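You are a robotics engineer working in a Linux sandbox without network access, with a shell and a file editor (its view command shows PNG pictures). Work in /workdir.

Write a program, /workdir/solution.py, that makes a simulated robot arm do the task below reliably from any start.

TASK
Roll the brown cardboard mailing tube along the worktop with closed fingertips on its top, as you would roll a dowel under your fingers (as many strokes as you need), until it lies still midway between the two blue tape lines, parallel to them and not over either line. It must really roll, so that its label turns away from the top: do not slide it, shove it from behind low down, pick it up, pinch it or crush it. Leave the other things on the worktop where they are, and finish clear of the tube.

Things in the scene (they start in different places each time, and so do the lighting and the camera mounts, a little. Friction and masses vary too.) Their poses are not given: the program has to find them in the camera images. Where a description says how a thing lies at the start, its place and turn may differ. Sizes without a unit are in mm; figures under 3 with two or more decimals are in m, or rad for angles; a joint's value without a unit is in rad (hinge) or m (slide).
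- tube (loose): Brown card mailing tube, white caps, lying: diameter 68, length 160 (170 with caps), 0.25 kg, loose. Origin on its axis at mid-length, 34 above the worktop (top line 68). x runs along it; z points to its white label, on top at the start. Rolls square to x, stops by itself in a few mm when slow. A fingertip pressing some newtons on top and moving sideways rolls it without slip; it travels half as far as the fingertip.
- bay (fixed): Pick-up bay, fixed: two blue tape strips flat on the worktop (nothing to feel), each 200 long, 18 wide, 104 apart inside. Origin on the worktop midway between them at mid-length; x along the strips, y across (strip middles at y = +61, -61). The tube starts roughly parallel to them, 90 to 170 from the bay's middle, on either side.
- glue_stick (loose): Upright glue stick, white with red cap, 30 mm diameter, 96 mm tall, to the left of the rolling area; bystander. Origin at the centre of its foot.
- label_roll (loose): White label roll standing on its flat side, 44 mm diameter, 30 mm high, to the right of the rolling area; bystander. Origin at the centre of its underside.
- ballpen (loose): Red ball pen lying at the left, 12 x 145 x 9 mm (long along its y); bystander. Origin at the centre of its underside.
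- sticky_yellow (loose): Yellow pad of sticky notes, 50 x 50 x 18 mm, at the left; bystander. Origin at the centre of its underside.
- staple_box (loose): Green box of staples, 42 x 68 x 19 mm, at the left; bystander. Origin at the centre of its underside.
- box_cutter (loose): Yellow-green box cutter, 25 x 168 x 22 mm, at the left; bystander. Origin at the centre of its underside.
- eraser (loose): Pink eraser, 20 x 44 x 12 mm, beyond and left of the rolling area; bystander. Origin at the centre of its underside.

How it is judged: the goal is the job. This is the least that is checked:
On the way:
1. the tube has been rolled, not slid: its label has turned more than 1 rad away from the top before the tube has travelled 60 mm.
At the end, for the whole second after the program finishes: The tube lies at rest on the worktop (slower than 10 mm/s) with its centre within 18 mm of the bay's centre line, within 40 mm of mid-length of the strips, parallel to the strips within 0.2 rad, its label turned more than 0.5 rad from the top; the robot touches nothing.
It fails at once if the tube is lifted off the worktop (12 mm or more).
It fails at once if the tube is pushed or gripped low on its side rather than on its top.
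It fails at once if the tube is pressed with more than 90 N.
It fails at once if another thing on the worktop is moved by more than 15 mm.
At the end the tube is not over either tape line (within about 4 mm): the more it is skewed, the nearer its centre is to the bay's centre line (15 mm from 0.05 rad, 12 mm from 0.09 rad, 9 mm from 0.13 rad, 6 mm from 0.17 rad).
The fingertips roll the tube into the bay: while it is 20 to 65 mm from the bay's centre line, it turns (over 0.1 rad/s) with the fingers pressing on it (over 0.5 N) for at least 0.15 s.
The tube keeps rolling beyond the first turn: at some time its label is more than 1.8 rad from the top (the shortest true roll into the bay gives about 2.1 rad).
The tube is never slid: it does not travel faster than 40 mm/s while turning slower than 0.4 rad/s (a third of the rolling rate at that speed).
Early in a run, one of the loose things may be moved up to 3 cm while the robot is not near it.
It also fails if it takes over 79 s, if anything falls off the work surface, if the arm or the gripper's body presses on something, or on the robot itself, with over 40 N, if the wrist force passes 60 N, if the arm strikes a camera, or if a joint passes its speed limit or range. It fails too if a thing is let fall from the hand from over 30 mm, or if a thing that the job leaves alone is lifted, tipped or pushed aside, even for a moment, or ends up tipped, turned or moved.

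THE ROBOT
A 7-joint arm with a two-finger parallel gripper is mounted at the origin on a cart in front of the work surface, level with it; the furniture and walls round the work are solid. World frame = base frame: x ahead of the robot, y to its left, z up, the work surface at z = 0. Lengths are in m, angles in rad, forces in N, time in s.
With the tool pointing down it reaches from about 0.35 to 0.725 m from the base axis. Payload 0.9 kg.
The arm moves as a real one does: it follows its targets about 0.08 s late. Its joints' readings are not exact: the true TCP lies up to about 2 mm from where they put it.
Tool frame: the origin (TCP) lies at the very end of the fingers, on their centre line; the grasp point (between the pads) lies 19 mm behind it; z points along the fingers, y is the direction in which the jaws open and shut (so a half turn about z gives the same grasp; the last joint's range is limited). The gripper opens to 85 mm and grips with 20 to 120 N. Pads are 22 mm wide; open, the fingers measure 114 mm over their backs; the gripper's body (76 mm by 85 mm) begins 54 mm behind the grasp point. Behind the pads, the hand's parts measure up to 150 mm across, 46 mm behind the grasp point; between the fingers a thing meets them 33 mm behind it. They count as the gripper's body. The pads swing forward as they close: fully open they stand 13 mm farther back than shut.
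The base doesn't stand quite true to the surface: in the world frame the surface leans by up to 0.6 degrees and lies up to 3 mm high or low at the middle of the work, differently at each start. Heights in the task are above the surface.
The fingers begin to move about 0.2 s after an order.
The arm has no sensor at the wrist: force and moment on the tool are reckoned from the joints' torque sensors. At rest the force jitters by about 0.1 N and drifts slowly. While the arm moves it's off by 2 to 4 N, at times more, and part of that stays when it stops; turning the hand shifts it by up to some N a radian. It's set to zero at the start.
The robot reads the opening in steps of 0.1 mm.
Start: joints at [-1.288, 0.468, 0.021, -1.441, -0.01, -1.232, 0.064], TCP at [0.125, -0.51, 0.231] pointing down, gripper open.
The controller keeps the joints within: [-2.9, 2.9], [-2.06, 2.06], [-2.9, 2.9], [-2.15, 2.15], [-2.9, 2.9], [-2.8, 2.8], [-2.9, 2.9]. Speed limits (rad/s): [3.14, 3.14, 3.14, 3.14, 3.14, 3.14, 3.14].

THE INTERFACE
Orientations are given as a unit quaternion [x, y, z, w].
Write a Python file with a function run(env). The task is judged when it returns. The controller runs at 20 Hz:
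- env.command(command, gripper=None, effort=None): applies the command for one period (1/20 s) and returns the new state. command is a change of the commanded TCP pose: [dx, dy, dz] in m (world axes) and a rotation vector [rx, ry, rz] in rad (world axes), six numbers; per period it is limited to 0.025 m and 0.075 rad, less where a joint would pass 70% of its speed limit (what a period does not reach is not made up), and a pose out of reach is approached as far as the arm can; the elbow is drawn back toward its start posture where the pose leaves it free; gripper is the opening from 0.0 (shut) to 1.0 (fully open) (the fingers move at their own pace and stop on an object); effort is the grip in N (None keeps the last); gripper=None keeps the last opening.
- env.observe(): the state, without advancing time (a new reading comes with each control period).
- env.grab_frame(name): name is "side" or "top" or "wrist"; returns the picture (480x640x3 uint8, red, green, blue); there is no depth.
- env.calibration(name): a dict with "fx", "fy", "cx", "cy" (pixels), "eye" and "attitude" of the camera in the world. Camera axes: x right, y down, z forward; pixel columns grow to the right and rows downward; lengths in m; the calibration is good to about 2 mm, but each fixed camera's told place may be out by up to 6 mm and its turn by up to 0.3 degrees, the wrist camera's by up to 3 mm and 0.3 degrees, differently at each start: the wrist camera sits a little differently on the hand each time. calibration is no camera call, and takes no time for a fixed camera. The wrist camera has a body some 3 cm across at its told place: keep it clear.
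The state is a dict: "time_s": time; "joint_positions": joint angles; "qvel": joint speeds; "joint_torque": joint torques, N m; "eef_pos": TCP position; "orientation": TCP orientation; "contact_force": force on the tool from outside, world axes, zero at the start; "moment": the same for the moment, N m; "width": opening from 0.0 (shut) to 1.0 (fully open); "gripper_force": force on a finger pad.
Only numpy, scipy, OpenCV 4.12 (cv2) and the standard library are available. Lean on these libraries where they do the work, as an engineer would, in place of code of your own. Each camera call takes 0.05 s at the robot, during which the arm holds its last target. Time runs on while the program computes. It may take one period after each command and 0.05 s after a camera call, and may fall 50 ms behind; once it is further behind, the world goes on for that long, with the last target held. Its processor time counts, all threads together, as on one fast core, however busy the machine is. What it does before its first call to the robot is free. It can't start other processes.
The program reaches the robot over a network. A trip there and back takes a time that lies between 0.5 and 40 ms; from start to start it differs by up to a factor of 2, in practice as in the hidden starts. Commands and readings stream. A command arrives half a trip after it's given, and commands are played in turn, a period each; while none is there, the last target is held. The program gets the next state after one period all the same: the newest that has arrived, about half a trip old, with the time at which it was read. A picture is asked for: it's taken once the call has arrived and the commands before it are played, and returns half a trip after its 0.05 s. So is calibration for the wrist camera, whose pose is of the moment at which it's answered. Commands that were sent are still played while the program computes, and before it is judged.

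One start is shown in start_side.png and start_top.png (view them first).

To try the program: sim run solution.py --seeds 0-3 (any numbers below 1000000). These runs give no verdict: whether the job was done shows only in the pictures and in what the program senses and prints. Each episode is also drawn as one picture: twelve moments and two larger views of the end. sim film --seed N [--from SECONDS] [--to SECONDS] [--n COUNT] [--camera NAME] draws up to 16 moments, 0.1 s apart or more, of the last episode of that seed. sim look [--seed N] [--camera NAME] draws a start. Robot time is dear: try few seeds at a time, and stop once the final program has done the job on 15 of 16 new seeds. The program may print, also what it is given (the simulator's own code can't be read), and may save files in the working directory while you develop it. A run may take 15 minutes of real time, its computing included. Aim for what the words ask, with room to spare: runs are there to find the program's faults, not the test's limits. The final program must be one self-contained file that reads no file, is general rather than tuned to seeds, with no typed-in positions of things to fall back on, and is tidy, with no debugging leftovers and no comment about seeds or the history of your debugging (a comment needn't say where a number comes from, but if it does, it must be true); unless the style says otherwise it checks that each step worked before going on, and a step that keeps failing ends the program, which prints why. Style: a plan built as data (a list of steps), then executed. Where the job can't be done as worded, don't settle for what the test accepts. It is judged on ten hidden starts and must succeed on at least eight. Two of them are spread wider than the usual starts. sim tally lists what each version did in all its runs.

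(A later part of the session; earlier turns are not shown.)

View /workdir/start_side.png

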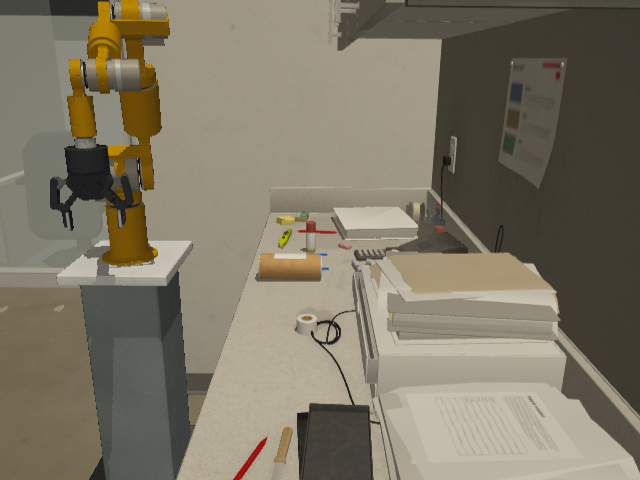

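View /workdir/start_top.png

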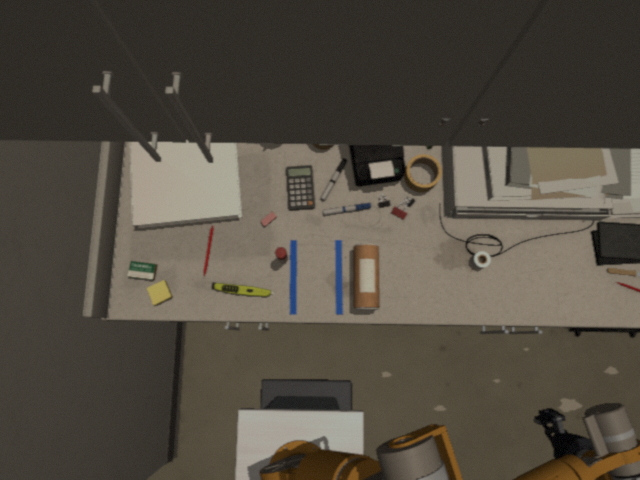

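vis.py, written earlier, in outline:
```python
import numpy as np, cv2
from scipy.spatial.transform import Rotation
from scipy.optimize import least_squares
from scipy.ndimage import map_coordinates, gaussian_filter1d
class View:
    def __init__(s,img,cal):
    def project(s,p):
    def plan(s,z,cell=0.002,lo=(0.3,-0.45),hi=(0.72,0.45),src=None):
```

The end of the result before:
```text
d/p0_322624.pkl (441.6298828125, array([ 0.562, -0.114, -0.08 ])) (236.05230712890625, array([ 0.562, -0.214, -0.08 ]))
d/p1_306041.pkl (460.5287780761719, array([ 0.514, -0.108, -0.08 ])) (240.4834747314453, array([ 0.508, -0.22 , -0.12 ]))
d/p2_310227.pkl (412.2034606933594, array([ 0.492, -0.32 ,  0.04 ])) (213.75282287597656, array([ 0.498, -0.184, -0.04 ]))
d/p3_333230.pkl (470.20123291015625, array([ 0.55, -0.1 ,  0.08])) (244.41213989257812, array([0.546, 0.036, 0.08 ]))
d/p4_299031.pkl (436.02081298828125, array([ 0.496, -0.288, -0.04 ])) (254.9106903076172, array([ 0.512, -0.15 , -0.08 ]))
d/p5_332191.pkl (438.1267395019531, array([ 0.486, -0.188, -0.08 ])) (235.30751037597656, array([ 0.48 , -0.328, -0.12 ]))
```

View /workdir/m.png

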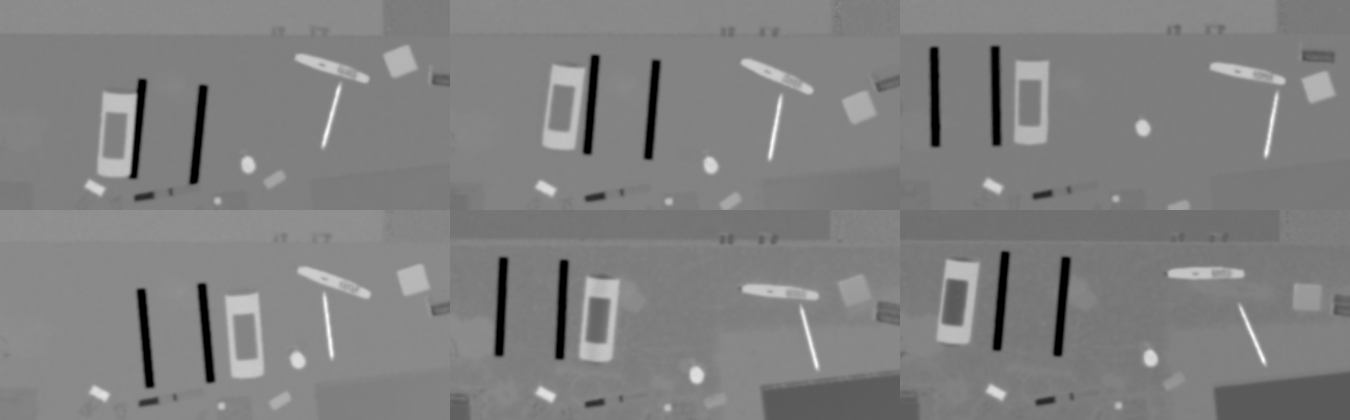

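```bash
cd /workdir; cat > t2.py <<'E'
from vis import *
import pickle,glob
o=pickle.load(open(sorted(glob.glob('d/p*.pkl'))[0],'rb'))
g=lambda a:(255*(a/255.)**.6).astype(np.uint8)
cv2.imwrite('m.png',cv2.resize(g(np.hstack([o['top'][0],o['side'][0]]))[...,::-1],None,fx=1.5,fy=1.5,interpolation=cv2.INTER_CUBIC))
E
python3 t2.py
```

View /workdir/m.png

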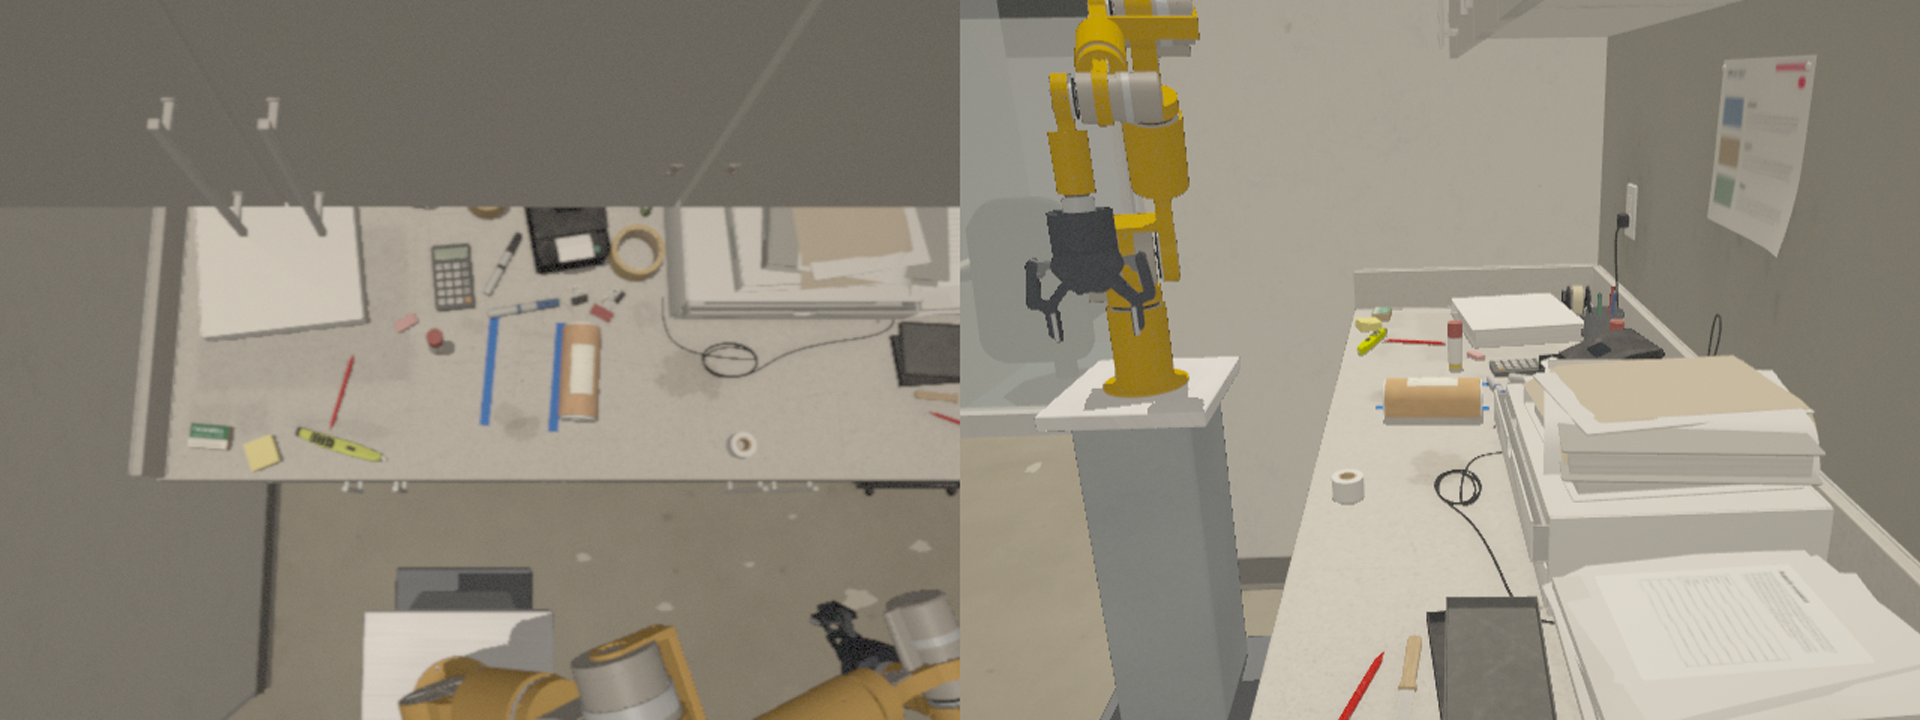

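```bash
cd /workdir; cat > t2.py <<'E'
from vis import *
import pickle,glob
o=pickle.load(open(sorted(glob.glob('d/p*.pkl'))[0],'rb'))
t=View(*o['top']); s=View(*o['side'])
ray=lambda v,u,w:v.rot@np.r_[(np.array([u,w])-v.c)/v.f,1]
a=ray(t,400,206/1.5); 
for y in (.3,.5,.7):
    b=ray(s,(1452-960)/1.5,57/1.5); print(s.eye+b*(y-s.eye[1])/b[1])
for z in (.5,.55,.6,.65): print(t.eye+a*(z-t.eye[2])/a[2])
b=ray(s,(1100-960)/1.5,72/1.5); print('wrist top',s.eye+b*(-.5-s.eye[1])/b[1])
b=ray(s,(1100-960)/1.5,0/1.5); print('elbow top',s.eye+b*(-.3-s.eye[1])/b[1])
a=ray(t,675/1.5,315/1.5);print('tray',t.eye+a*(.08-t.eye[2])/a[2])
E
python3 t2.py
```

```text
[0.6223051  0.3        0.60249497]
[0.63221174 0.5        0.61087315]
[0.64211837 0.7        0.61925132]
[ 0.67383719 -0.17928988  0.5       ]
[ 0.65298683 -0.17052294  0.55      ]
[ 0.63213647 -0.16175601  0.6       ]
[ 0.61128611 -0.15298907  0.65      ]
wrist top [ 0.1726325  -0.5         0.56105316]
elbow top [ 0.11543678 -0.3         0.66001548]
tray [ 0.64797482 -0.37437789  0.08      ]
```

```bash
cd /workdir; (cat vis.py; cat <<'E'
import pickle
def run(env):
    log=[];pics=[]
    s=env.observe(); P=s['eef_pos'].copy(); Q=Rotation.from_quat(s['orientation'])
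    tag=['']
    def step(p,q=None):
        nonlocal P,Q,s
        q=Q if q is None else q
        s=env.command(np.r_[p-P,(q*Q.inv()).as_rotvec()],gripper=0.0,effort=40); P=p.copy();Q=q
        log.append((tag[0],s['time_s'],P.copy(),s['eef_pos'],s['contact_force'],s['moment'],s['orientation'],s['joint_positions']))
    def move(p,q=None,v=.2):
        p=np.array(p,float);q=Q if q is None else q;p0=P.copy();q0=Q;r=(q*q0.inv()).as_rotvec()
        n=int(max(np.linalg.norm(p-p0)/v,np.linalg.norm(r)/.6,.3)*20*1.5)
        for i in range(1,n+1):
            a=i/n;a=a*a*(3-2*a);step(p0+a*(p-p0),Rotation.from_rotvec(a*r)*q0)
    def hold(n):
        for i in range(n): step(P)
    def pic(n):
        pics.append((env.grab_frame(n),env.calibration(n),s)); return View(*pics[-1][:2])
    v=pic('top'); lo=(.3,-.6)
    b=search(v.plan(0,lo=lo,hi=(.72,.3)),bay_t,lo=lo)[1]; t=search(v.plan(.04,lo=lo,hi=(.72,.3)),tube_t,lo=lo)[1]
    print(b,t)
    a=t[2]; ax=np.array([np.cos(a),np.sin(a),0]); n=np.array([-np.sin(a),np.cos(a),0])
    q=Rotation.from_matrix(np.c_[-n,-ax,[0,0,-1]])
    mid=(b+t)/2
    tag[0]='go';move([mid[0],mid[1]-.02,.2],q);hold(6);pic('wrist');pic('top')
    d=n*np.sign(n[:2]@(b-t)[:2])
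    c=np.r_[t[:2],0]
    move(c+[0,0,.085]);hold(6);pic('wrist');pic('side')
    tag[0]='down';f0=s['contact_force'][2]
    while s['contact_force'][2]-f0<10 and P[2]>.058: step(P-[0,0,.0004])
    tag[0]='hold';hold(10);pic('wrist')
    tag[0]='roll'
    for i in range(20): step(P+d*.001)
    tag[0]='hold';hold(10);pic('wrist')
    tag[0]='roll'
    for i in range(40): step(P-d*.001)
    tag[0]='hold';hold(10);pic('wrist')
    tag[0]='up';move(P+[0,0,.015]);hold(6);pic('wrist')
    move(P+[0,0,.1]);hold(6);pic('wrist')
    pickle.dump((log,pics),open('/workdir/d/e1.pkl','wb'))
E
) > e1.py; sim run e1.py --seeds 3; python3 - <<'E'
import pickle,numpy as np,cv2
np.set_printoptions(precision=2,suppress=True,linewidth=200)
log,pics=pickle.load(open('/workdir/d/e1.pkl','rb'))
for i,l in enumerate(log):
    if l[0]!='go' or i%6==0: print(l[0],round(l[1],2),l[2]*1e3,(l[3]-l[2])*1e3,l[4],l[5])
print(log[-1][7])
ims=[p[0][...,::-1] for p in pics[1:]]
cv2.imwrite('/workdir/m.png',np.vstack([np.hstack(ims[i:i+3]) for i in (0,3,6)]))
E
```

View /workdir/m.png

```text
seed 3: ran (16.25 s, 0.16 s of it while the program computed)
  peaks (forces smoothed over 0.04 s; joint_speed as a share of its limit): {'wrist_N': 28.85, 'joint_speed': 0.16}
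  printed:
    [ 0.492 -0.32   0.04 ] [ 0.498 -0.184 -0.04 ]
seed 3 drawn, picture: /workdir/pics/film_7_3.png
1 run
go 0.27 [ 125.46 -509.33  230.65] [-0.29 -0.18  0.03] [-0.06  0.06  0.01] [-0.   -0.01 -0.01]
go 0.57 [ 136.8  -502.04  229.71] [-5.29 -3.89  0.12] [-0.89 -2.32  0.35] [-0.17  0.06 -0.02]
go 0.87 [ 162.6  -485.48  227.57] [-8.58 -5.99  1.26] [-1.25 -2.64 -3.75] [-0.01  0.09 -0.05]
go 1.17 [ 199.5  -461.78  224.51] [-11.36  -7.73   1.61] [-0.33 -1.32 -3.28] [ 0.03  0.02 -0.01]
go 1.47 [ 244.19 -433.08  220.8 ] [-14.03  -9.11   1.86] [-0.95 -2.24 -1.93] [-0.06  0.05 -0.05]
go 1.77 [ 293.32 -401.53  216.73] [-15.74  -9.92   2.45] [-0.46 -2.45 -0.88] [-0.1   0.03 -0.01]
go 2.07 [ 343.56 -369.26  212.56] [-17.05  -8.25   3.19] [ 0.01 -1.94 -3.87] [ 0.05 -0.03  0.03]
go 2.37 [ 391.58 -338.42  208.58] [-15.33  -8.54   3.15] [-0.9  -2.21 -3.35] [-0.01  0.04 -0.03]
go 2.67 [ 434.04 -311.15  205.06] [-13.3   -7.42   3.05] [-2.66 -1.85 -3.52] [ 0.01  0.14 -0.1 ]
go 2.97 [ 467.61 -289.59  202.27] [-10.3   -5.59   2.83] [-0.05 -1.73 -3.5 ] [ 0.03 -0.03  0.01]
go 3.27 [ 488.95 -275.88  200.5 ] [-5.05 -3.25  1.34] [-0.79 -3.29 -2.56] [-0.11  0.03 -0.01]
go 3.57 [ 495. -272.  200.] [-0.21 -0.43  0.59] [-1.27 -2.44 -2.05] [-0.07  0.06 -0.04]
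go 4.01 [ 495.02 -271.42  199.24] [ 0.49 -0.37  1.49] [-1.84 -2.07 -2.51] [-0.03  0.09 -0.05]
go 4.31 [ 495.78 -249.19  170.19] [  0.44 -10.05  13.18] [-1.39 -2.02 -1.6 ] [-0.05  0.07 -0.03]
go 4.61 [ 497.03 -212.58  122.35] [  0.29 -11.21  15.29] [ 0.04 -1.05 -0.41] [-0.05 -0.01 -0.  ]
go 4.91 [ 497.92 -186.24   87.93] [ 0.23 -5.1   7.72] [-1.33 -0.76 -2.06] [ 0.02  0.06 -0.03]
go 5.21 [ 498. -184.   85.] [ 0.02 -0.42  0.55] [ 0.73 -1.39 -3.04] [ 0.04 -0.09  0.05]
down 5.5 [ 498.  -184.    84.6] [-0.16 -0.57  1.01] [ 1.07 -1.17 -3.11] [ 0.04 -0.11  0.06]
down 5.55 [ 498.  -184.    84.2] [ 0.   -0.47  1.4 ] [ 1.28 -0.96 -3.08] [ 0.06 -0.13  0.06]
down 5.6 [ 498.  -184.    83.8] [ 0.18 -0.49  1.7 ] [ 1.35 -0.94 -3.06] [ 0.08 -0.11  0.07]
down 5.65 [ 498.  -184.    83.4] [ 0.27 -0.53  1.77] [ 1.6  -0.87 -3.18] [ 0.08 -0.14  0.07]
down 5.7 [ 498. -184.   83.] [ 0.36 -0.56  1.77] [ 1.61 -0.82 -2.63] [ 0.05 -0.13  0.07]
down 5.75 [ 498.  -184.    82.6] [ 0.45 -0.55  1.71] [ 1.89 -0.97 -2.25] [ 0.03 -0.14  0.08]
down 5.8 [ 498.  -184.    82.2] [ 0.49 -0.56  1.69] [ 2.23 -1.19 -2.18] [ 0.   -0.17  0.1 ]
down 5.85 [ 498.  -184.    81.8] [ 0.38 -0.5   1.58] [ 2.   -1.17 -2.27] [ 0.02 -0.14  0.08]
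down 5.9 [ 498.  -184.    81.4] [ 0.27 -0.43  1.46] [ 1.87 -0.97 -2.66] [ 0.05 -0.15  0.09]
down 5.95 [ 498. -184.   81.] [ 0.18 -0.41  1.42] [ 1.93 -1.16 -2.89] [ 0.04 -0.15  0.09]
down 6.0 [ 498.  -184.    80.6] [ 0.16 -0.41  1.39] [ 1.74 -0.75 -2.63] [ 0.07 -0.14  0.08]
down 6.05 [ 498.  -184.    80.2] [ 0.11 -0.41  1.37] [ 1.61 -0.2  -2.34] [ 0.09 -0.13  0.07]
down 6.1 [ 498.  -184.    79.8] [ 0.09 -0.39  1.35] [ 1.82 -0.08 -2.33] [ 0.09 -0.14  0.07]
down 6.15 [ 498.  -184.    79.4] [ 0.11 -0.38  1.35] [ 1.61  0.31 -1.9 ] [ 0.09 -0.13  0.05]
down 6.2 [ 498. -184.   79.] [ 0.07 -0.38  1.33] [ 1.75  0.03 -1.73] [ 0.08 -0.13  0.06]
down 6.25 [ 498.  -184.    78.6] [ 0.07 -0.36  1.31] [ 1.63 -0.17 -1.23] [ 0.05 -0.12  0.07]
down 6.3 [ 498.  -184.    78.2] [ 0.05 -0.37  1.31] [ 2.04 -0.41 -0.97] [ 0.02 -0.15  0.09]
down 6.35 [ 498.  -184.    77.8] [ 0.05 -0.36  1.31] [ 1.7   0.06 -1.42] [ 0.06 -0.13  0.07]
down 6.4 [ 498.  -184.    77.4] [ 0.04 -0.39  1.31] [ 1.62  0.11 -1.22] [ 0.06 -0.12  0.06]
down 6.45 [ 498. -184.   77.] [ 0.03 -0.38  1.31] [ 1.46 -0.06 -0.75] [ 0.03 -0.1   0.06]
down 6.5 [ 498.  -184.    76.6] [ 0.02 -0.39  1.31] [ 1.54  0.19 -0.67] [ 0.05 -0.11  0.06]
down 6.55 [ 498.  -184.    76.2] [ 0.05 -0.37  1.31] [ 1.28  0.27 -0.41] [ 0.03 -0.09  0.05]
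down 6.6 [ 498.  -184.    75.8] [ 0.03 -0.36  1.3 ] [1.51 0.56 0.06] [ 0.04 -0.1   0.07]
down 6.65 [ 498.  -184.    75.4] [ 0.03 -0.36  1.3 ] [1.44 0.82 0.46] [ 0.04 -0.09  0.04]
down 6.7 [ 498. -184.   75.] [ 0.03 -0.35  1.29] [1.28 0.58 0.49] [ 0.02 -0.08  0.05]
down 6.75 [ 498.  -184.    74.6] [ 0.03 -0.36  1.31] [1.27 0.67 0.54] [ 0.02 -0.08  0.06]
down 6.8 [ 498.  -184.    74.2] [ 0.01 -0.35  1.28] [0.85 0.43 0.28] [ 0.03 -0.06  0.04]
down 6.85 [ 498.  -184.    73.8] [ 0.03 -0.34  1.29] [0.34 0.36 0.16] [ 0.03 -0.03  0.01]
down 6.9 [ 498.  -184.    73.4] [ 0.03 -0.38  1.3 ] [0.46 0.54 0.07] [ 0.03 -0.02  0.01]
down 6.95 [ 498. -184.   73.] [ 0.03 -0.35  1.3 ] [ 0.13  0.29 -0.02] [ 0.02 -0.01  0.01]
down 7.0 [ 498.  -184.    72.6] [ 0.02 -0.38  1.3 ] [0.01 0.06 0.48] [-0.02 -0.   -0.  ]
down 7.05 [ 498.  -184.    72.2] [ 0.01 -0.35  1.29] [ 0.09 -0.3   0.3 ] [-0.03  0.    0.01]
down 7.1 [ 498.  -184.    71.8] [ 0.02 -0.37  1.31] [-0.11 -0.8   0.31] [-0.05  0.01 -0.  ]
down 7.15 [ 498.  -184.    71.4] [ 0.03 -0.36  1.29] [ 0.18 -0.73 -0.03] [-0.05 -0.    0.01]
down 7.2 [ 498. -184.   71.] [ 0.01 -0.34  1.29] [ 0.45 -0.65  0.36] [-0.06 -0.03  0.03]
down 7.25 [ 498.  -184.    70.6] [ 0.04 -0.34  1.3 ] [ 0.67 -0.94  0.18] [-0.07 -0.04  0.03]
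down 7.3 [ 498.  -184.    70.2] [ 0.03 -0.35  1.3 ] [ 0.1  -0.91 -0.18] [-0.05 -0.01  0.01]
down 7.35 [ 498.  -184.    69.8] [ 0.05 -0.36  1.3 ] [-0.02 -1.02 -0.29] [-0.05 -0.01 -0.  ]
down 7.4 [ 498.  -184.    69.4] [ 0.03 -0.35  1.29] [-0.17 -0.95 -0.28] [-0.04  0.01  0.  ]
down 7.45 [ 498. -184.   69.] [ 0.02 -0.36  1.29] [-0.72 -1.   -0.53] [-0.05  0.04 -0.02]
down 7.5 [ 498.  -184.    68.6] [ 0.01 -0.36  1.31] [-0.2  -1.36 -0.76] [-0.07  0.01  0.  ]
down 7.55 [ 498.  -184.    68.2] [ 0.03 -0.36  1.29] [-0.1  -1.3  -0.88] [-0.05 -0.01  0.02]
down 7.6 [ 498.  -184.    67.8] [ 0.04 -0.37  1.31] [ 0.14 -1.64 -0.49] [-0.08 -0.02  0.02]
down 7.65 [ 498.  -184.    67.4] [ 0.03 -0.34  1.29] [ 0.41 -1.48 -0.44] [-0.06 -0.03  0.03]
down 7.7 [ 498. -184.   67.] [ 0.05 -0.35  1.3 ] [ 0.38 -1.23 -0.17] [-0.07 -0.03  0.04]
down 7.75 [ 498.  -184.    66.6] [ 0.04 -0.34  1.3 ] [ 0.27 -1.15 -0.5 ] [-0.05 -0.03  0.04]
down 7.8 [ 498.  -184.    66.2] [ 0.01 -0.36  1.29] [ 0.26 -1.21 -0.79] [-0.06 -0.02  0.03]
down 7.85 [ 498.  -184.    65.8] [ 0.03 -0.37  1.29] [ 0.32 -1.17 -0.58] [-0.04 -0.03  0.04]
down 7.9 [ 498.  -184.    65.4] [ 0.02 -0.37  1.3 ] [ 0.35 -1.34 -0.8 ] [-0.05 -0.04  0.03]
down 7.95 [ 498. -184.   65.] [ 0.02 -0.37  1.28] [ 0.62 -1.2  -0.59] [-0.05 -0.05  0.04]
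down 8.0 [ 498.  -184.    64.6] [ 0.04 -0.36  1.3 ] [ 0.18 -0.97 -0.91] [-0.03 -0.01  0.02]
down 8.05 [ 498.  -184.    64.2] [ 0.04 -0.37  1.31] [ 0.47 -1.18 -0.42] [-0.05 -0.03  0.04]
down 8.1 [ 498.  -184.    63.8] [ 0.03 -0.36  1.29] [ 0.2  -1.29 -0.64] [-0.07 -0.01  0.01]
down 8.15 [ 498.  -184.    63.4] [ 0.04 -0.4   1.34] [-0.35 -1.21  2.09] [-0.01  0.06  0.02]
down 8.2 [ 498. -184.   63.] [ 0.04 -0.54  1.65] [-0.9  -1.53  5.04] [-0.02  0.16  0.02]
down 8.25 [ 498.  -184.    62.6] [ 0.07 -0.82  2.06] [-1.5  -1.27  6.67] [-0.    0.28  0.03]
down 8.3 [ 498.  -184.    62.2] [ 0.09 -1.    2.4 ] [-2.08 -1.27  9.42] [0.03 0.41 0.02]
hold 8.35 [ 498.  -184.    62.2] [ 0.12 -1.23  2.35] [-2.55 -1.35 11.71] [0.03 0.51 0.03]
hold 8.4 [ 498.  -184.    62.2] [ 0.1  -1.41  2.33] [-2.51 -1.61 11.7 ] [0.02 0.49 0.04]
hold 8.45 [ 498.  -184.    62.2] [ 0.09 -1.5   2.35] [-2.72 -1.45 11.06] [0.03 0.52 0.03]
hold 8.5 [ 498.  -184.    62.2] [ 0.1  -1.52  2.35] [-2.76 -1.38 10.72] [0.04 0.5  0.02]
hold 8.55 [ 498.  -184.    62.2] [ 0.1  -1.52  2.37] [-2.73 -1.66 10.43] [-0.01  0.51  0.02]
hold 8.6 [ 498.  -184.    62.2] [ 0.1  -1.49  2.37] [-2.49 -1.41 10.26] [0.   0.46 0.03]
hold 8.65 [ 498.  -184.    62.2] [ 0.09 -1.49  2.38] [-2.41 -1.47 10.08] [0.02 0.46 0.02]
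hold 8.7 [ 498.  -184.    62.2] [ 0.09 -1.5   2.37] [-2.43 -1.46  9.85] [-0.    0.46  0.03]
hold 8.75 [ 498.  -184.    62.2] [ 0.09 -1.49  2.38] [-2.38 -1.39  9.7 ] [-0.    0.45  0.03]
hold 8.8 [ 498.  -184.    62.2] [ 0.08 -1.5   2.36] [-2.37 -1.26 11.04] [0.01 0.43 0.03]
roll 8.93 [ 497.96 -185.     62.2 ] [ 0.1  -0.49  2.34] [-2.02 -1.34 11.02] [0.03 0.37 0.02]
roll 8.97 [ 497.92 -186.     62.2 ] [0.16 0.51 2.33] [-1.81 -1.11 12.52] [0.04 0.37 0.04]
roll 9.03 [ 497.88 -187.     62.2 ] [0.21 1.5  2.28] [-1.98 -0.96 15.49] [0.08 0.4  0.02]
roll 9.07 [ 497.84 -188.     62.2 ] [0.26 2.29 2.27] [-2.9  -0.37 15.74] [0.14 0.55 0.01]
roll 9.12 [ 497.8 -189.    62.2] [0.32 2.63 2.26] [-3.59 -0.66 16.83] [0.13 0.69 0.02]
roll 9.18 [ 497.76 -190.     62.2 ] [0.37 2.68 2.24] [-4.66 -0.63 16.91] [0.14 0.84 0.01]
roll 9.22 [ 497.72 -190.99   62.2 ] [0.36 2.7  2.23] [-4.82 -0.53 16.63] [ 0.15  0.82 -0.03]
roll 9.28 [ 497.68 -191.99   62.2 ] [0.37 2.68 2.21] [-4.95 -0.93 16.26] [ 0.12  0.79 -0.03]
roll 9.32 [ 497.64 -192.99   62.2 ] [0.39 2.65 2.22] [-5.06 -0.06 15.91] [ 0.16  0.79 -0.03]
roll 9.38 [ 497.6  -193.99   62.2 ] [0.4  2.62 2.19] [-5.16 -0.32 14.79] [ 0.18  0.76 -0.04]
roll 9.43 [ 497.56 -194.99   62.2 ] [0.41 2.56 2.17] [-4.63 -0.6  14.78] [ 0.15  0.71 -0.03]
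roll 9.47 [ 497.52 -195.99   62.2 ] [0.44 2.54 2.14] [-4.68 -0.62 14.44] [ 0.14  0.71 -0.03]
roll 9.53 [ 497.48 -196.99   62.2 ] [0.49 2.5  2.13] [-4.12 -0.39 14.67] [ 0.12  0.65 -0.02]
roll 9.57 [ 497.44 -197.99   62.2 ] [0.49 2.45 2.1 ] [-3.53 -0.68 13.9 ] [0.1  0.59 0.  ]
roll 9.62 [ 497.4  -198.99   62.2 ] [0.5  2.39 2.06] [-3.41 -0.59 13.7 ] [ 0.09  0.56 -0.02]
roll 9.68 [ 497.36 -199.99   62.2 ] [0.51 2.37 2.02] [-3.15 -0.42 12.92] [ 0.1   0.51 -0.01]
roll 9.72 [ 497.32 -200.99   62.2 ] [0.51 2.34 1.96] [-2.53 -0.89 13.  ] [0.02 0.45 0.01]
roll 9.78 [ 497.28 -201.99   62.2 ] [0.52 2.3  1.91] [-2.63 -0.81 12.33] [ 0.03  0.43 -0.  ]
roll 9.82 [ 497.24 -202.98   62.2 ] [0.54 2.27 1.85] [-2.12 -0.91 11.54] [0.01 0.36 0.02]
roll 9.88 [ 497.2  -203.98   62.2 ] [0.54 2.21 1.8 ] [-2.13 -0.9  11.04] [ 0.01  0.33 -0.  ]
hold 9.93 [ 497.2  -203.98   62.2 ] [0.52 1.18 1.75] [-1.77 -1.28 10.83] [-0.05  0.28  0.01]
hold 9.97 [ 497.2  -203.98   62.2 ] [0.51 0.48 1.68] [-2.14 -1.14 11.25] [-0.06  0.31 -0.01]
hold 10.03 [ 497.2  -203.98   62.2 ] [0.49 0.25 1.65] [-1.82 -0.84 11.59] [-0.05  0.28 -0.01]
hold 10.07 [ 497.2  -203.98   62.2 ] [0.49 0.24 1.64] [-1.85 -0.69 11.43] [-0.05  0.29 -0.01]
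hold 10.12 [ 497.2  -203.98   62.2 ] [0.5  0.24 1.63] [-1.8  -0.75 11.44] [-0.05  0.28 -0.  ]
hold 10.18 [ 497.2  -203.98   62.2 ] [0.48 0.26 1.64] [-1.82 -0.78 11.52] [-0.07  0.29 -0.02]
hold 10.22 [ 497.2  -203.98   62.2 ] [0.5  0.24 1.65] [-1.78 -0.79 11.49] [-0.06  0.29 -0.01]
hold 10.28 [ 497.2  -203.98   62.2 ] [0.49 0.24 1.65] [-1.79 -0.88 11.39] [-0.07  0.28 -0.  ]
hold 10.32 [ 497.2  -203.98   62.2 ] [0.51 0.24 1.65] [-1.91 -0.8  11.4 ] [-0.07  0.28 -0.01]
hold 10.38 [ 497.2  -203.98   62.2 ] [0.49 0.23 1.65] [-1.85 -0.92 11.36] [-0.06  0.28 -0.01]
roll 10.5 [ 497.24 -202.98   62.2 ] [ 0.47 -0.73  1.65] [-1.94 -0.82 11.49] [-0.06  0.29 -0.01]
roll 10.55 [ 497.28 -201.99   62.2 ] [ 0.42 -1.73  1.65] [-1.96 -0.83 11.35] [-0.05  0.29 -0.01]
roll 10.6 [ 497.32 -200.99   62.2 ] [ 0.37 -2.72  1.62] [-2.17 -1.29 11.38] [-0.12  0.32 -0.  ]
roll 10.65 [ 497.36 -199.99   62.2 ] [ 0.42 -3.44  1.67] [-3.15 -1.4  11.39] [-0.1   0.53 -0.  ]
roll 10.7 [ 497.4  -198.99   62.2 ] [ 0.44 -4.    1.68] [-4.43 -2.02 11.99] [-0.13  0.82  0.01]
roll 10.75 [ 497.44 -197.99   62.2 ] [ 0.42 -4.4   1.65] [-4.08 -2.71 14.65] [-0.19  0.79  0.05]
roll 10.8 [ 497.48 -196.99   62.2 ] [ 0.38 -4.77  1.63] [-4.95 -2.98 18.16] [-0.23  0.92  0.02]
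roll 10.85 [ 497.52 -195.99   62.2 ] [ 0.36 -5.07  1.58] [-5.77 -3.   21.67] [-0.26  1.05  0.02]
roll 10.9 [ 497.56 -194.99   62.2 ] [ 0.34 -5.39  1.6 ] [-5.8  -3.34 22.72] [-0.3   1.07  0.03]
roll 10.95 [ 497.6  -193.99   62.2 ] [ 0.3  -5.5   1.67] [-5.57 -2.96 22.13] [-0.24  0.99  0.  ]
roll 11.0 [ 497.64 -192.99   62.2 ] [ 0.25 -5.47  1.74] [-5.01 -3.27 22.5 ] [-0.25  0.94  0.04]
roll 11.05 [ 497.68 -191.99   62.2 ] [ 0.23 -5.39  1.8 ] [-4.93 -3.47 22.4 ] [-0.23  0.89  0.01]
roll 11.1 [ 497.72 -190.99   62.2 ] [ 0.22 -5.35  1.85] [-4.77 -3.34 22.68] [-0.19  0.94  0.05]
roll 11.15 [ 497.76 -190.     62.2 ] [ 0.2  -5.28  1.88] [-4.86 -3.78 23.19] [-0.2   0.96  0.06]
roll 11.2 [ 497.8 -189.    62.2] [ 0.18 -5.25  1.94] [-4.98 -3.04 23.57] [-0.15  0.98  0.06]
roll 11.25 [ 497.84 -188.     62.2 ] [ 0.17 -5.22  1.98] [-5.78 -3.11 23.44] [-0.11  1.05  0.04]
roll 11.3 [ 497.88 -187.     62.2 ] [ 0.17 -5.2   2.02] [-5.91 -3.54 23.  ] [-0.11  1.07  0.03]
roll 11.35 [ 497.92 -186.     62.2 ] [ 0.16 -5.15  2.05] [-6.1  -2.63 23.16] [-0.03  1.09  0.03]
roll 11.4 [ 497.96 -185.     62.2 ] [ 0.11 -5.12  2.06] [-6.43 -2.92 23.65] [-0.05  1.14  0.01]
roll 11.45 [ 498.  -184.    62.2] [ 0.09 -5.07  2.07] [-6.74 -2.12 23.54] [ 0.03  1.16 -0.  ]
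roll 11.5 [ 498.04 -183.     62.2 ] [ 0.07 -5.09  2.11] [-7.22 -2.21 23.17] [ 0.05  1.2  -0.  ]
roll 11.55 [ 498.08 -182.     62.2 ] [ 0.03 -5.04  2.1 ] [-6.96 -2.52 23.84] [ 0.01  1.2  -0.01]
roll 11.6 [ 498.12 -181.     62.2 ] [ 0.05 -5.    2.12] [-7.52 -2.07 24.07] [ 0.04  1.26 -0.03]
roll 11.65 [ 498.16 -180.     62.2 ] [ 0.01 -4.98  2.12] [-7.26 -1.7  24.4 ] [ 0.05  1.24 -0.02]
roll 11.7 [ 498.2 -179.    62.2] [-0.   -4.96  2.14] [-7.85 -2.3  23.85] [ 0.01  1.29 -0.03]
roll 11.75 [ 498.24 -178.     62.2 ] [-0.03 -4.97  2.13] [-7.59 -2.22 23.81] [ 0.01  1.27 -0.01]
roll 11.8 [ 498.28 -177.01   62.2 ] [-0.04 -4.96  2.12] [-7.75 -2.53 24.1 ] [-0.05  1.29 -0.02]
roll 11.85 [ 498.32 -176.01   62.2 ] [-0.06 -4.96  2.11] [-7.69 -2.44 24.02] [-0.04  1.3  -0.01]
roll 11.9 [ 498.36 -175.01   62.2 ] [-0.09 -5.    2.13] [-7.39 -2.11 23.66] [-0.    1.28 -0.  ]
roll 11.95 [ 498.4  -174.01   62.2 ] [-0.11 -5.02  2.13] [-6.61 -1.57 23.98] [0.   1.26 0.01]
roll 12.0 [ 498.44 -173.01   62.2 ] [-0.1  -5.02  2.13] [-7.15 -1.83 24.04] [-0.04  1.29 -0.02]
roll 12.05 [ 498.48 -172.01   62.2 ] [-0.13 -5.02  2.13] [-7.67 -2.03 24.45] [-0.07  1.32 -0.03]
roll 12.1 [ 498.52 -171.01   62.2 ] [-0.14 -5.03  2.14] [-7.35 -2.17 24.24] [-0.08  1.31 -0.02]
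roll 12.15 [ 498.56 -170.01   62.2 ] [-0.15 -5.02  2.12] [-7.12 -1.86 23.91] [-0.06  1.3  -0.02]
roll 12.2 [ 498.6  -169.01   62.2 ] [-0.19 -5.03  2.13] [-7.13 -1.67 24.3 ] [-0.09  1.29 -0.03]
roll 12.25 [ 498.64 -168.01   62.2 ] [-0.21 -5.06  2.12] [-6.87 -2.3  24.29] [-0.12  1.3  -0.  ]
roll 12.3 [ 498.68 -167.01   62.2 ] [-0.22 -5.05  2.12] [-7.02 -2.23 24.46] [-0.15  1.31 -0.01]
roll 12.35 [ 498.72 -166.01   62.2 ] [-0.24 -5.03  2.1 ] [-7.1  -2.26 24.72] [-0.16  1.32 -0.01]
roll 12.4 [ 498.76 -165.02   62.2 ] [-0.25 -5.01  2.1 ] [-7.26 -2.72 25.63] [-0.22  1.36 -0.02]
roll 12.45 [ 498.8  -164.02   62.2 ] [-0.28 -4.97  2.07] [-7.4  -2.31 25.2 ] [-0.17  1.36 -0.03]
hold 12.5 [ 498.8  -164.02   62.2 ] [-0.24 -3.91  2.05] [-7.78 -1.82 24.63] [-0.11  1.38 -0.03]
hold 12.55 [ 498.8  -164.02   62.2 ] [-0.22 -3.08  2.03] [-8.02 -0.83 24.66] [-0.03  1.4  -0.07]
hold 12.6 [ 498.8  -164.02   62.2 ] [-0.19 -2.77  2.03] [-7.39 -0.75 24.59] [-0.02  1.37 -0.04]
hold 12.65 [ 498.8  -164.02   62.2 ] [-0.2  -2.73  2.  ] [-7.42 -0.89 24.34] [-0.02  1.37 -0.03]
hold 12.7 [ 498.8  -164.02   62.2 ] [-0.19 -2.75  2.03] [-7.48 -0.95 24.36] [-0.02  1.37 -0.04]
hold 12.75 [ 498.8  -164.02   62.2 ] [-0.22 -2.76  2.01] [-7.44 -1.01 24.38] [-0.03  1.37 -0.04]
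hold 12.8 [ 498.8  -164.02   62.2 ] [-0.19 -2.75  2.04] [-7.41 -0.9  24.33] [-0.01  1.37 -0.04]
hold 12.85 [ 498.8  -164.02   62.2 ] [-0.21 -2.77  2.02] [-7.16 -0.67 24.2 ] [ 0.03  1.34 -0.03]
hold 12.9 [ 498.8  -164.02   62.2 ] [-0.19 -2.73  2.04] [-7.09 -0.4  24.09] [ 0.07  1.29 -0.04]
hold 12.95 [ 498.8  -164.02   62.2 ] [-0.2  -2.76  2.03] [-7.03 -0.46 24.  ] [ 0.08  1.31 -0.04]
up 13.07 [ 498.8  -164.02   62.71] [-0.21 -2.77  1.52] [-7.07 -0.46 23.95] [ 0.07  1.3  -0.02]
up 13.12 [ 498.8  -164.02   64.09] [-0.19 -2.77  0.18] [-6.88 -0.96 21.74] [ 0.01  1.25 -0.03]
up 13.18 [ 498.8  -164.02   66.09] [-0.22 -2.66 -1.71] [-6.18 -1.   13.63] [ 0.01  1.14 -0.04]
up 13.22 [ 498.8  -164.02   68.46] [-0.29 -2.38 -3.84] [-3.24 -1.52  3.1 ] [ 0.01  0.55 -0.01]
up 13.28 [ 498.8  -164.02   70.94] [-0.42 -1.87 -5.75] [-0.24 -1.73 -4.22] [ 0.06 -0.04  0.  ]
up 13.32 [ 498.8  -164.02   73.31] [-1.44 -1.39 -6.9 ] [-0.3  -0.44 -4.75] [ 0.15 -0.03 -0.  ]
up 13.38 [ 498.8  -164.02   75.31] [-2.68 -0.95 -6.9 ] [ 1.39 -0.4  -5.69] [ 0.2  -0.16  0.07]
up 13.43 [ 498.8  -164.02   76.69] [-3.06 -0.76 -5.73] [-0.14 -0.94 -4.26] [ 0.11 -0.04  0.01]
up 13.47 [ 498.8  -164.02   77.2 ] [-2.57 -0.87 -3.61] [-0.21 -0.77 -3.39] [ 0.1  -0.02  0.01]
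up 13.53 [ 498.8  -164.02   77.2 ] [-1.82 -1.   -1.57] [ 0.38  0.22 -3.52] [ 0.18 -0.08  0.02]
up 13.57 [ 498.8  -164.02   77.2 ] [-1.28 -1.18 -0.45] [ 0.56  0.34 -4.  ] [ 0.19 -0.08  0.02]
up 13.62 [ 498.8  -164.02   77.2 ] [-1.03 -1.15 -0.06] [ 0.65  0.1  -4.33] [ 0.17 -0.07  0.02]
up 13.68 [ 498.8  -164.02   77.2 ] [-0.91 -0.93 -0.02] [ 0.64  0.23 -4.17] [ 0.18 -0.09  0.01]
up 13.72 [ 498.8  -164.02   77.2 ] [-0.76 -0.72 -0.  ] [ 0.45  0.04 -4.3 ] [ 0.18 -0.07  0.01]
up 13.78 [ 498.8  -164.02   77.2 ] [-0.65 -0.56  0.02] [-0.1  -0.16 -3.63] [ 0.14 -0.03 -0.01]
up 13.91 [ 498.8  -164.02   78.66] [-0.33 -0.41 -1.26] [-0.1  -0.04 -3.87] [ 0.15 -0.03 -0.  ]
up 13.96 [ 498.8  -164.02   82.74] [-0.4  -0.33 -4.76] [ 0.21 -0.14 -3.62] [ 0.12 -0.05 -0.01]
up 14.01 [ 498.8  -164.02   89.01] [-0.71 -0.15 -9.06] [ 0.81  0.05 -4.32] [ 0.13 -0.09  0.03]
up 14.06 [ 498.8  -164.02   97.03] [ -0.93   0.06 -12.84] [-1.14  0.23 -4.5 ] [ 0.16  0.04 -0.04]
up 14.11 [ 498.8  -164.02  106.35] [ -0.85   0.2  -15.49] [-0.31  0.11 -4.19] [ 0.14 -0.02  0.01]
up 14.16 [ 498.8  -164.02  116.56] [ -0.55   0.33 -17.2 ] [-1.01  1.21 -3.61] [ 0.22  0.03 -0.05]
up 14.21 [ 498.8  -164.02  127.2 ] [ -0.23   0.56 -18.12] [ 0.77 -0.74 -2.28] [ 0.04 -0.1   0.04]
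up 14.26 [ 498.8  -164.02  137.84] [  0.04   0.86 -18.27] [-0.47 -1.3  -5.48] [ 0.14 -0.04 -0.01]
up 14.31 [ 498.8  -164.02  148.05] [  0.32   1.22 -17.68] [-0.35 -1.37 -4.72] [ 0.1  -0.02 -0.01]
up 14.36 [ 498.8  -164.02  157.37] [  0.58   1.51 -16.29] [ 0.51 -1.58 -3.46] [ 0.04 -0.08  0.05]
up 14.41 [ 498.8  -164.02  165.39] [  0.83   1.78 -14.13] [ 0.47 -2.87 -3.13] [-0.04 -0.05  0.05]
up 14.46 [ 498.8  -164.02  171.66] [  1.11   2.07 -11.19] [-0.45 -1.21 -2.92] [ 0.06 -0.02 -0.  ]
up 14.51 [ 498.8  -164.02  175.74] [ 1.36  2.34 -7.47] [-1.82  0.5  -2.68] [ 0.16  0.08 -0.08]
up 14.56 [ 498.8  -164.02  177.2 ] [ 1.58  2.45 -3.01] [-2.27 -0.87 -2.86] [ 0.1   0.11 -0.09]
up 14.61 [ 498.8  -164.02  177.2 ] [1.66 2.15 0.54] [-2.74 -0.15 -2.81] [ 0.14  0.14 -0.1 ]
up 14.66 [ 498.8  -164.02  177.2 ] [1.43 1.74 1.64] [-3.07 -0.4  -3.84] [ 0.15  0.16 -0.12]
up 14.71 [ 498.8  -164.02  177.2 ] [1.08 1.36 1.63] [-3.04  0.13 -4.08] [ 0.18  0.15 -0.13]
up 14.76 [ 498.8  -164.02  177.2 ] [0.87 0.96 1.63] [-3.27  0.02 -4.  ] [ 0.18  0.17 -0.13]
up 14.81 [ 498.8  -164.02  177.2 ] [0.76 0.57 1.64] [-2.88 -0.45 -4.16] [ 0.14  0.14 -0.1 ]
up 14.86 [ 498.8  -164.02  177.2 ] [0.66 0.29 1.63] [-2.58 -0.45 -3.88] [ 0.13  0.13 -0.1 ]
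[-0.26  0.52 -0.   -1.53 -0.   -1.09  1.35]
```

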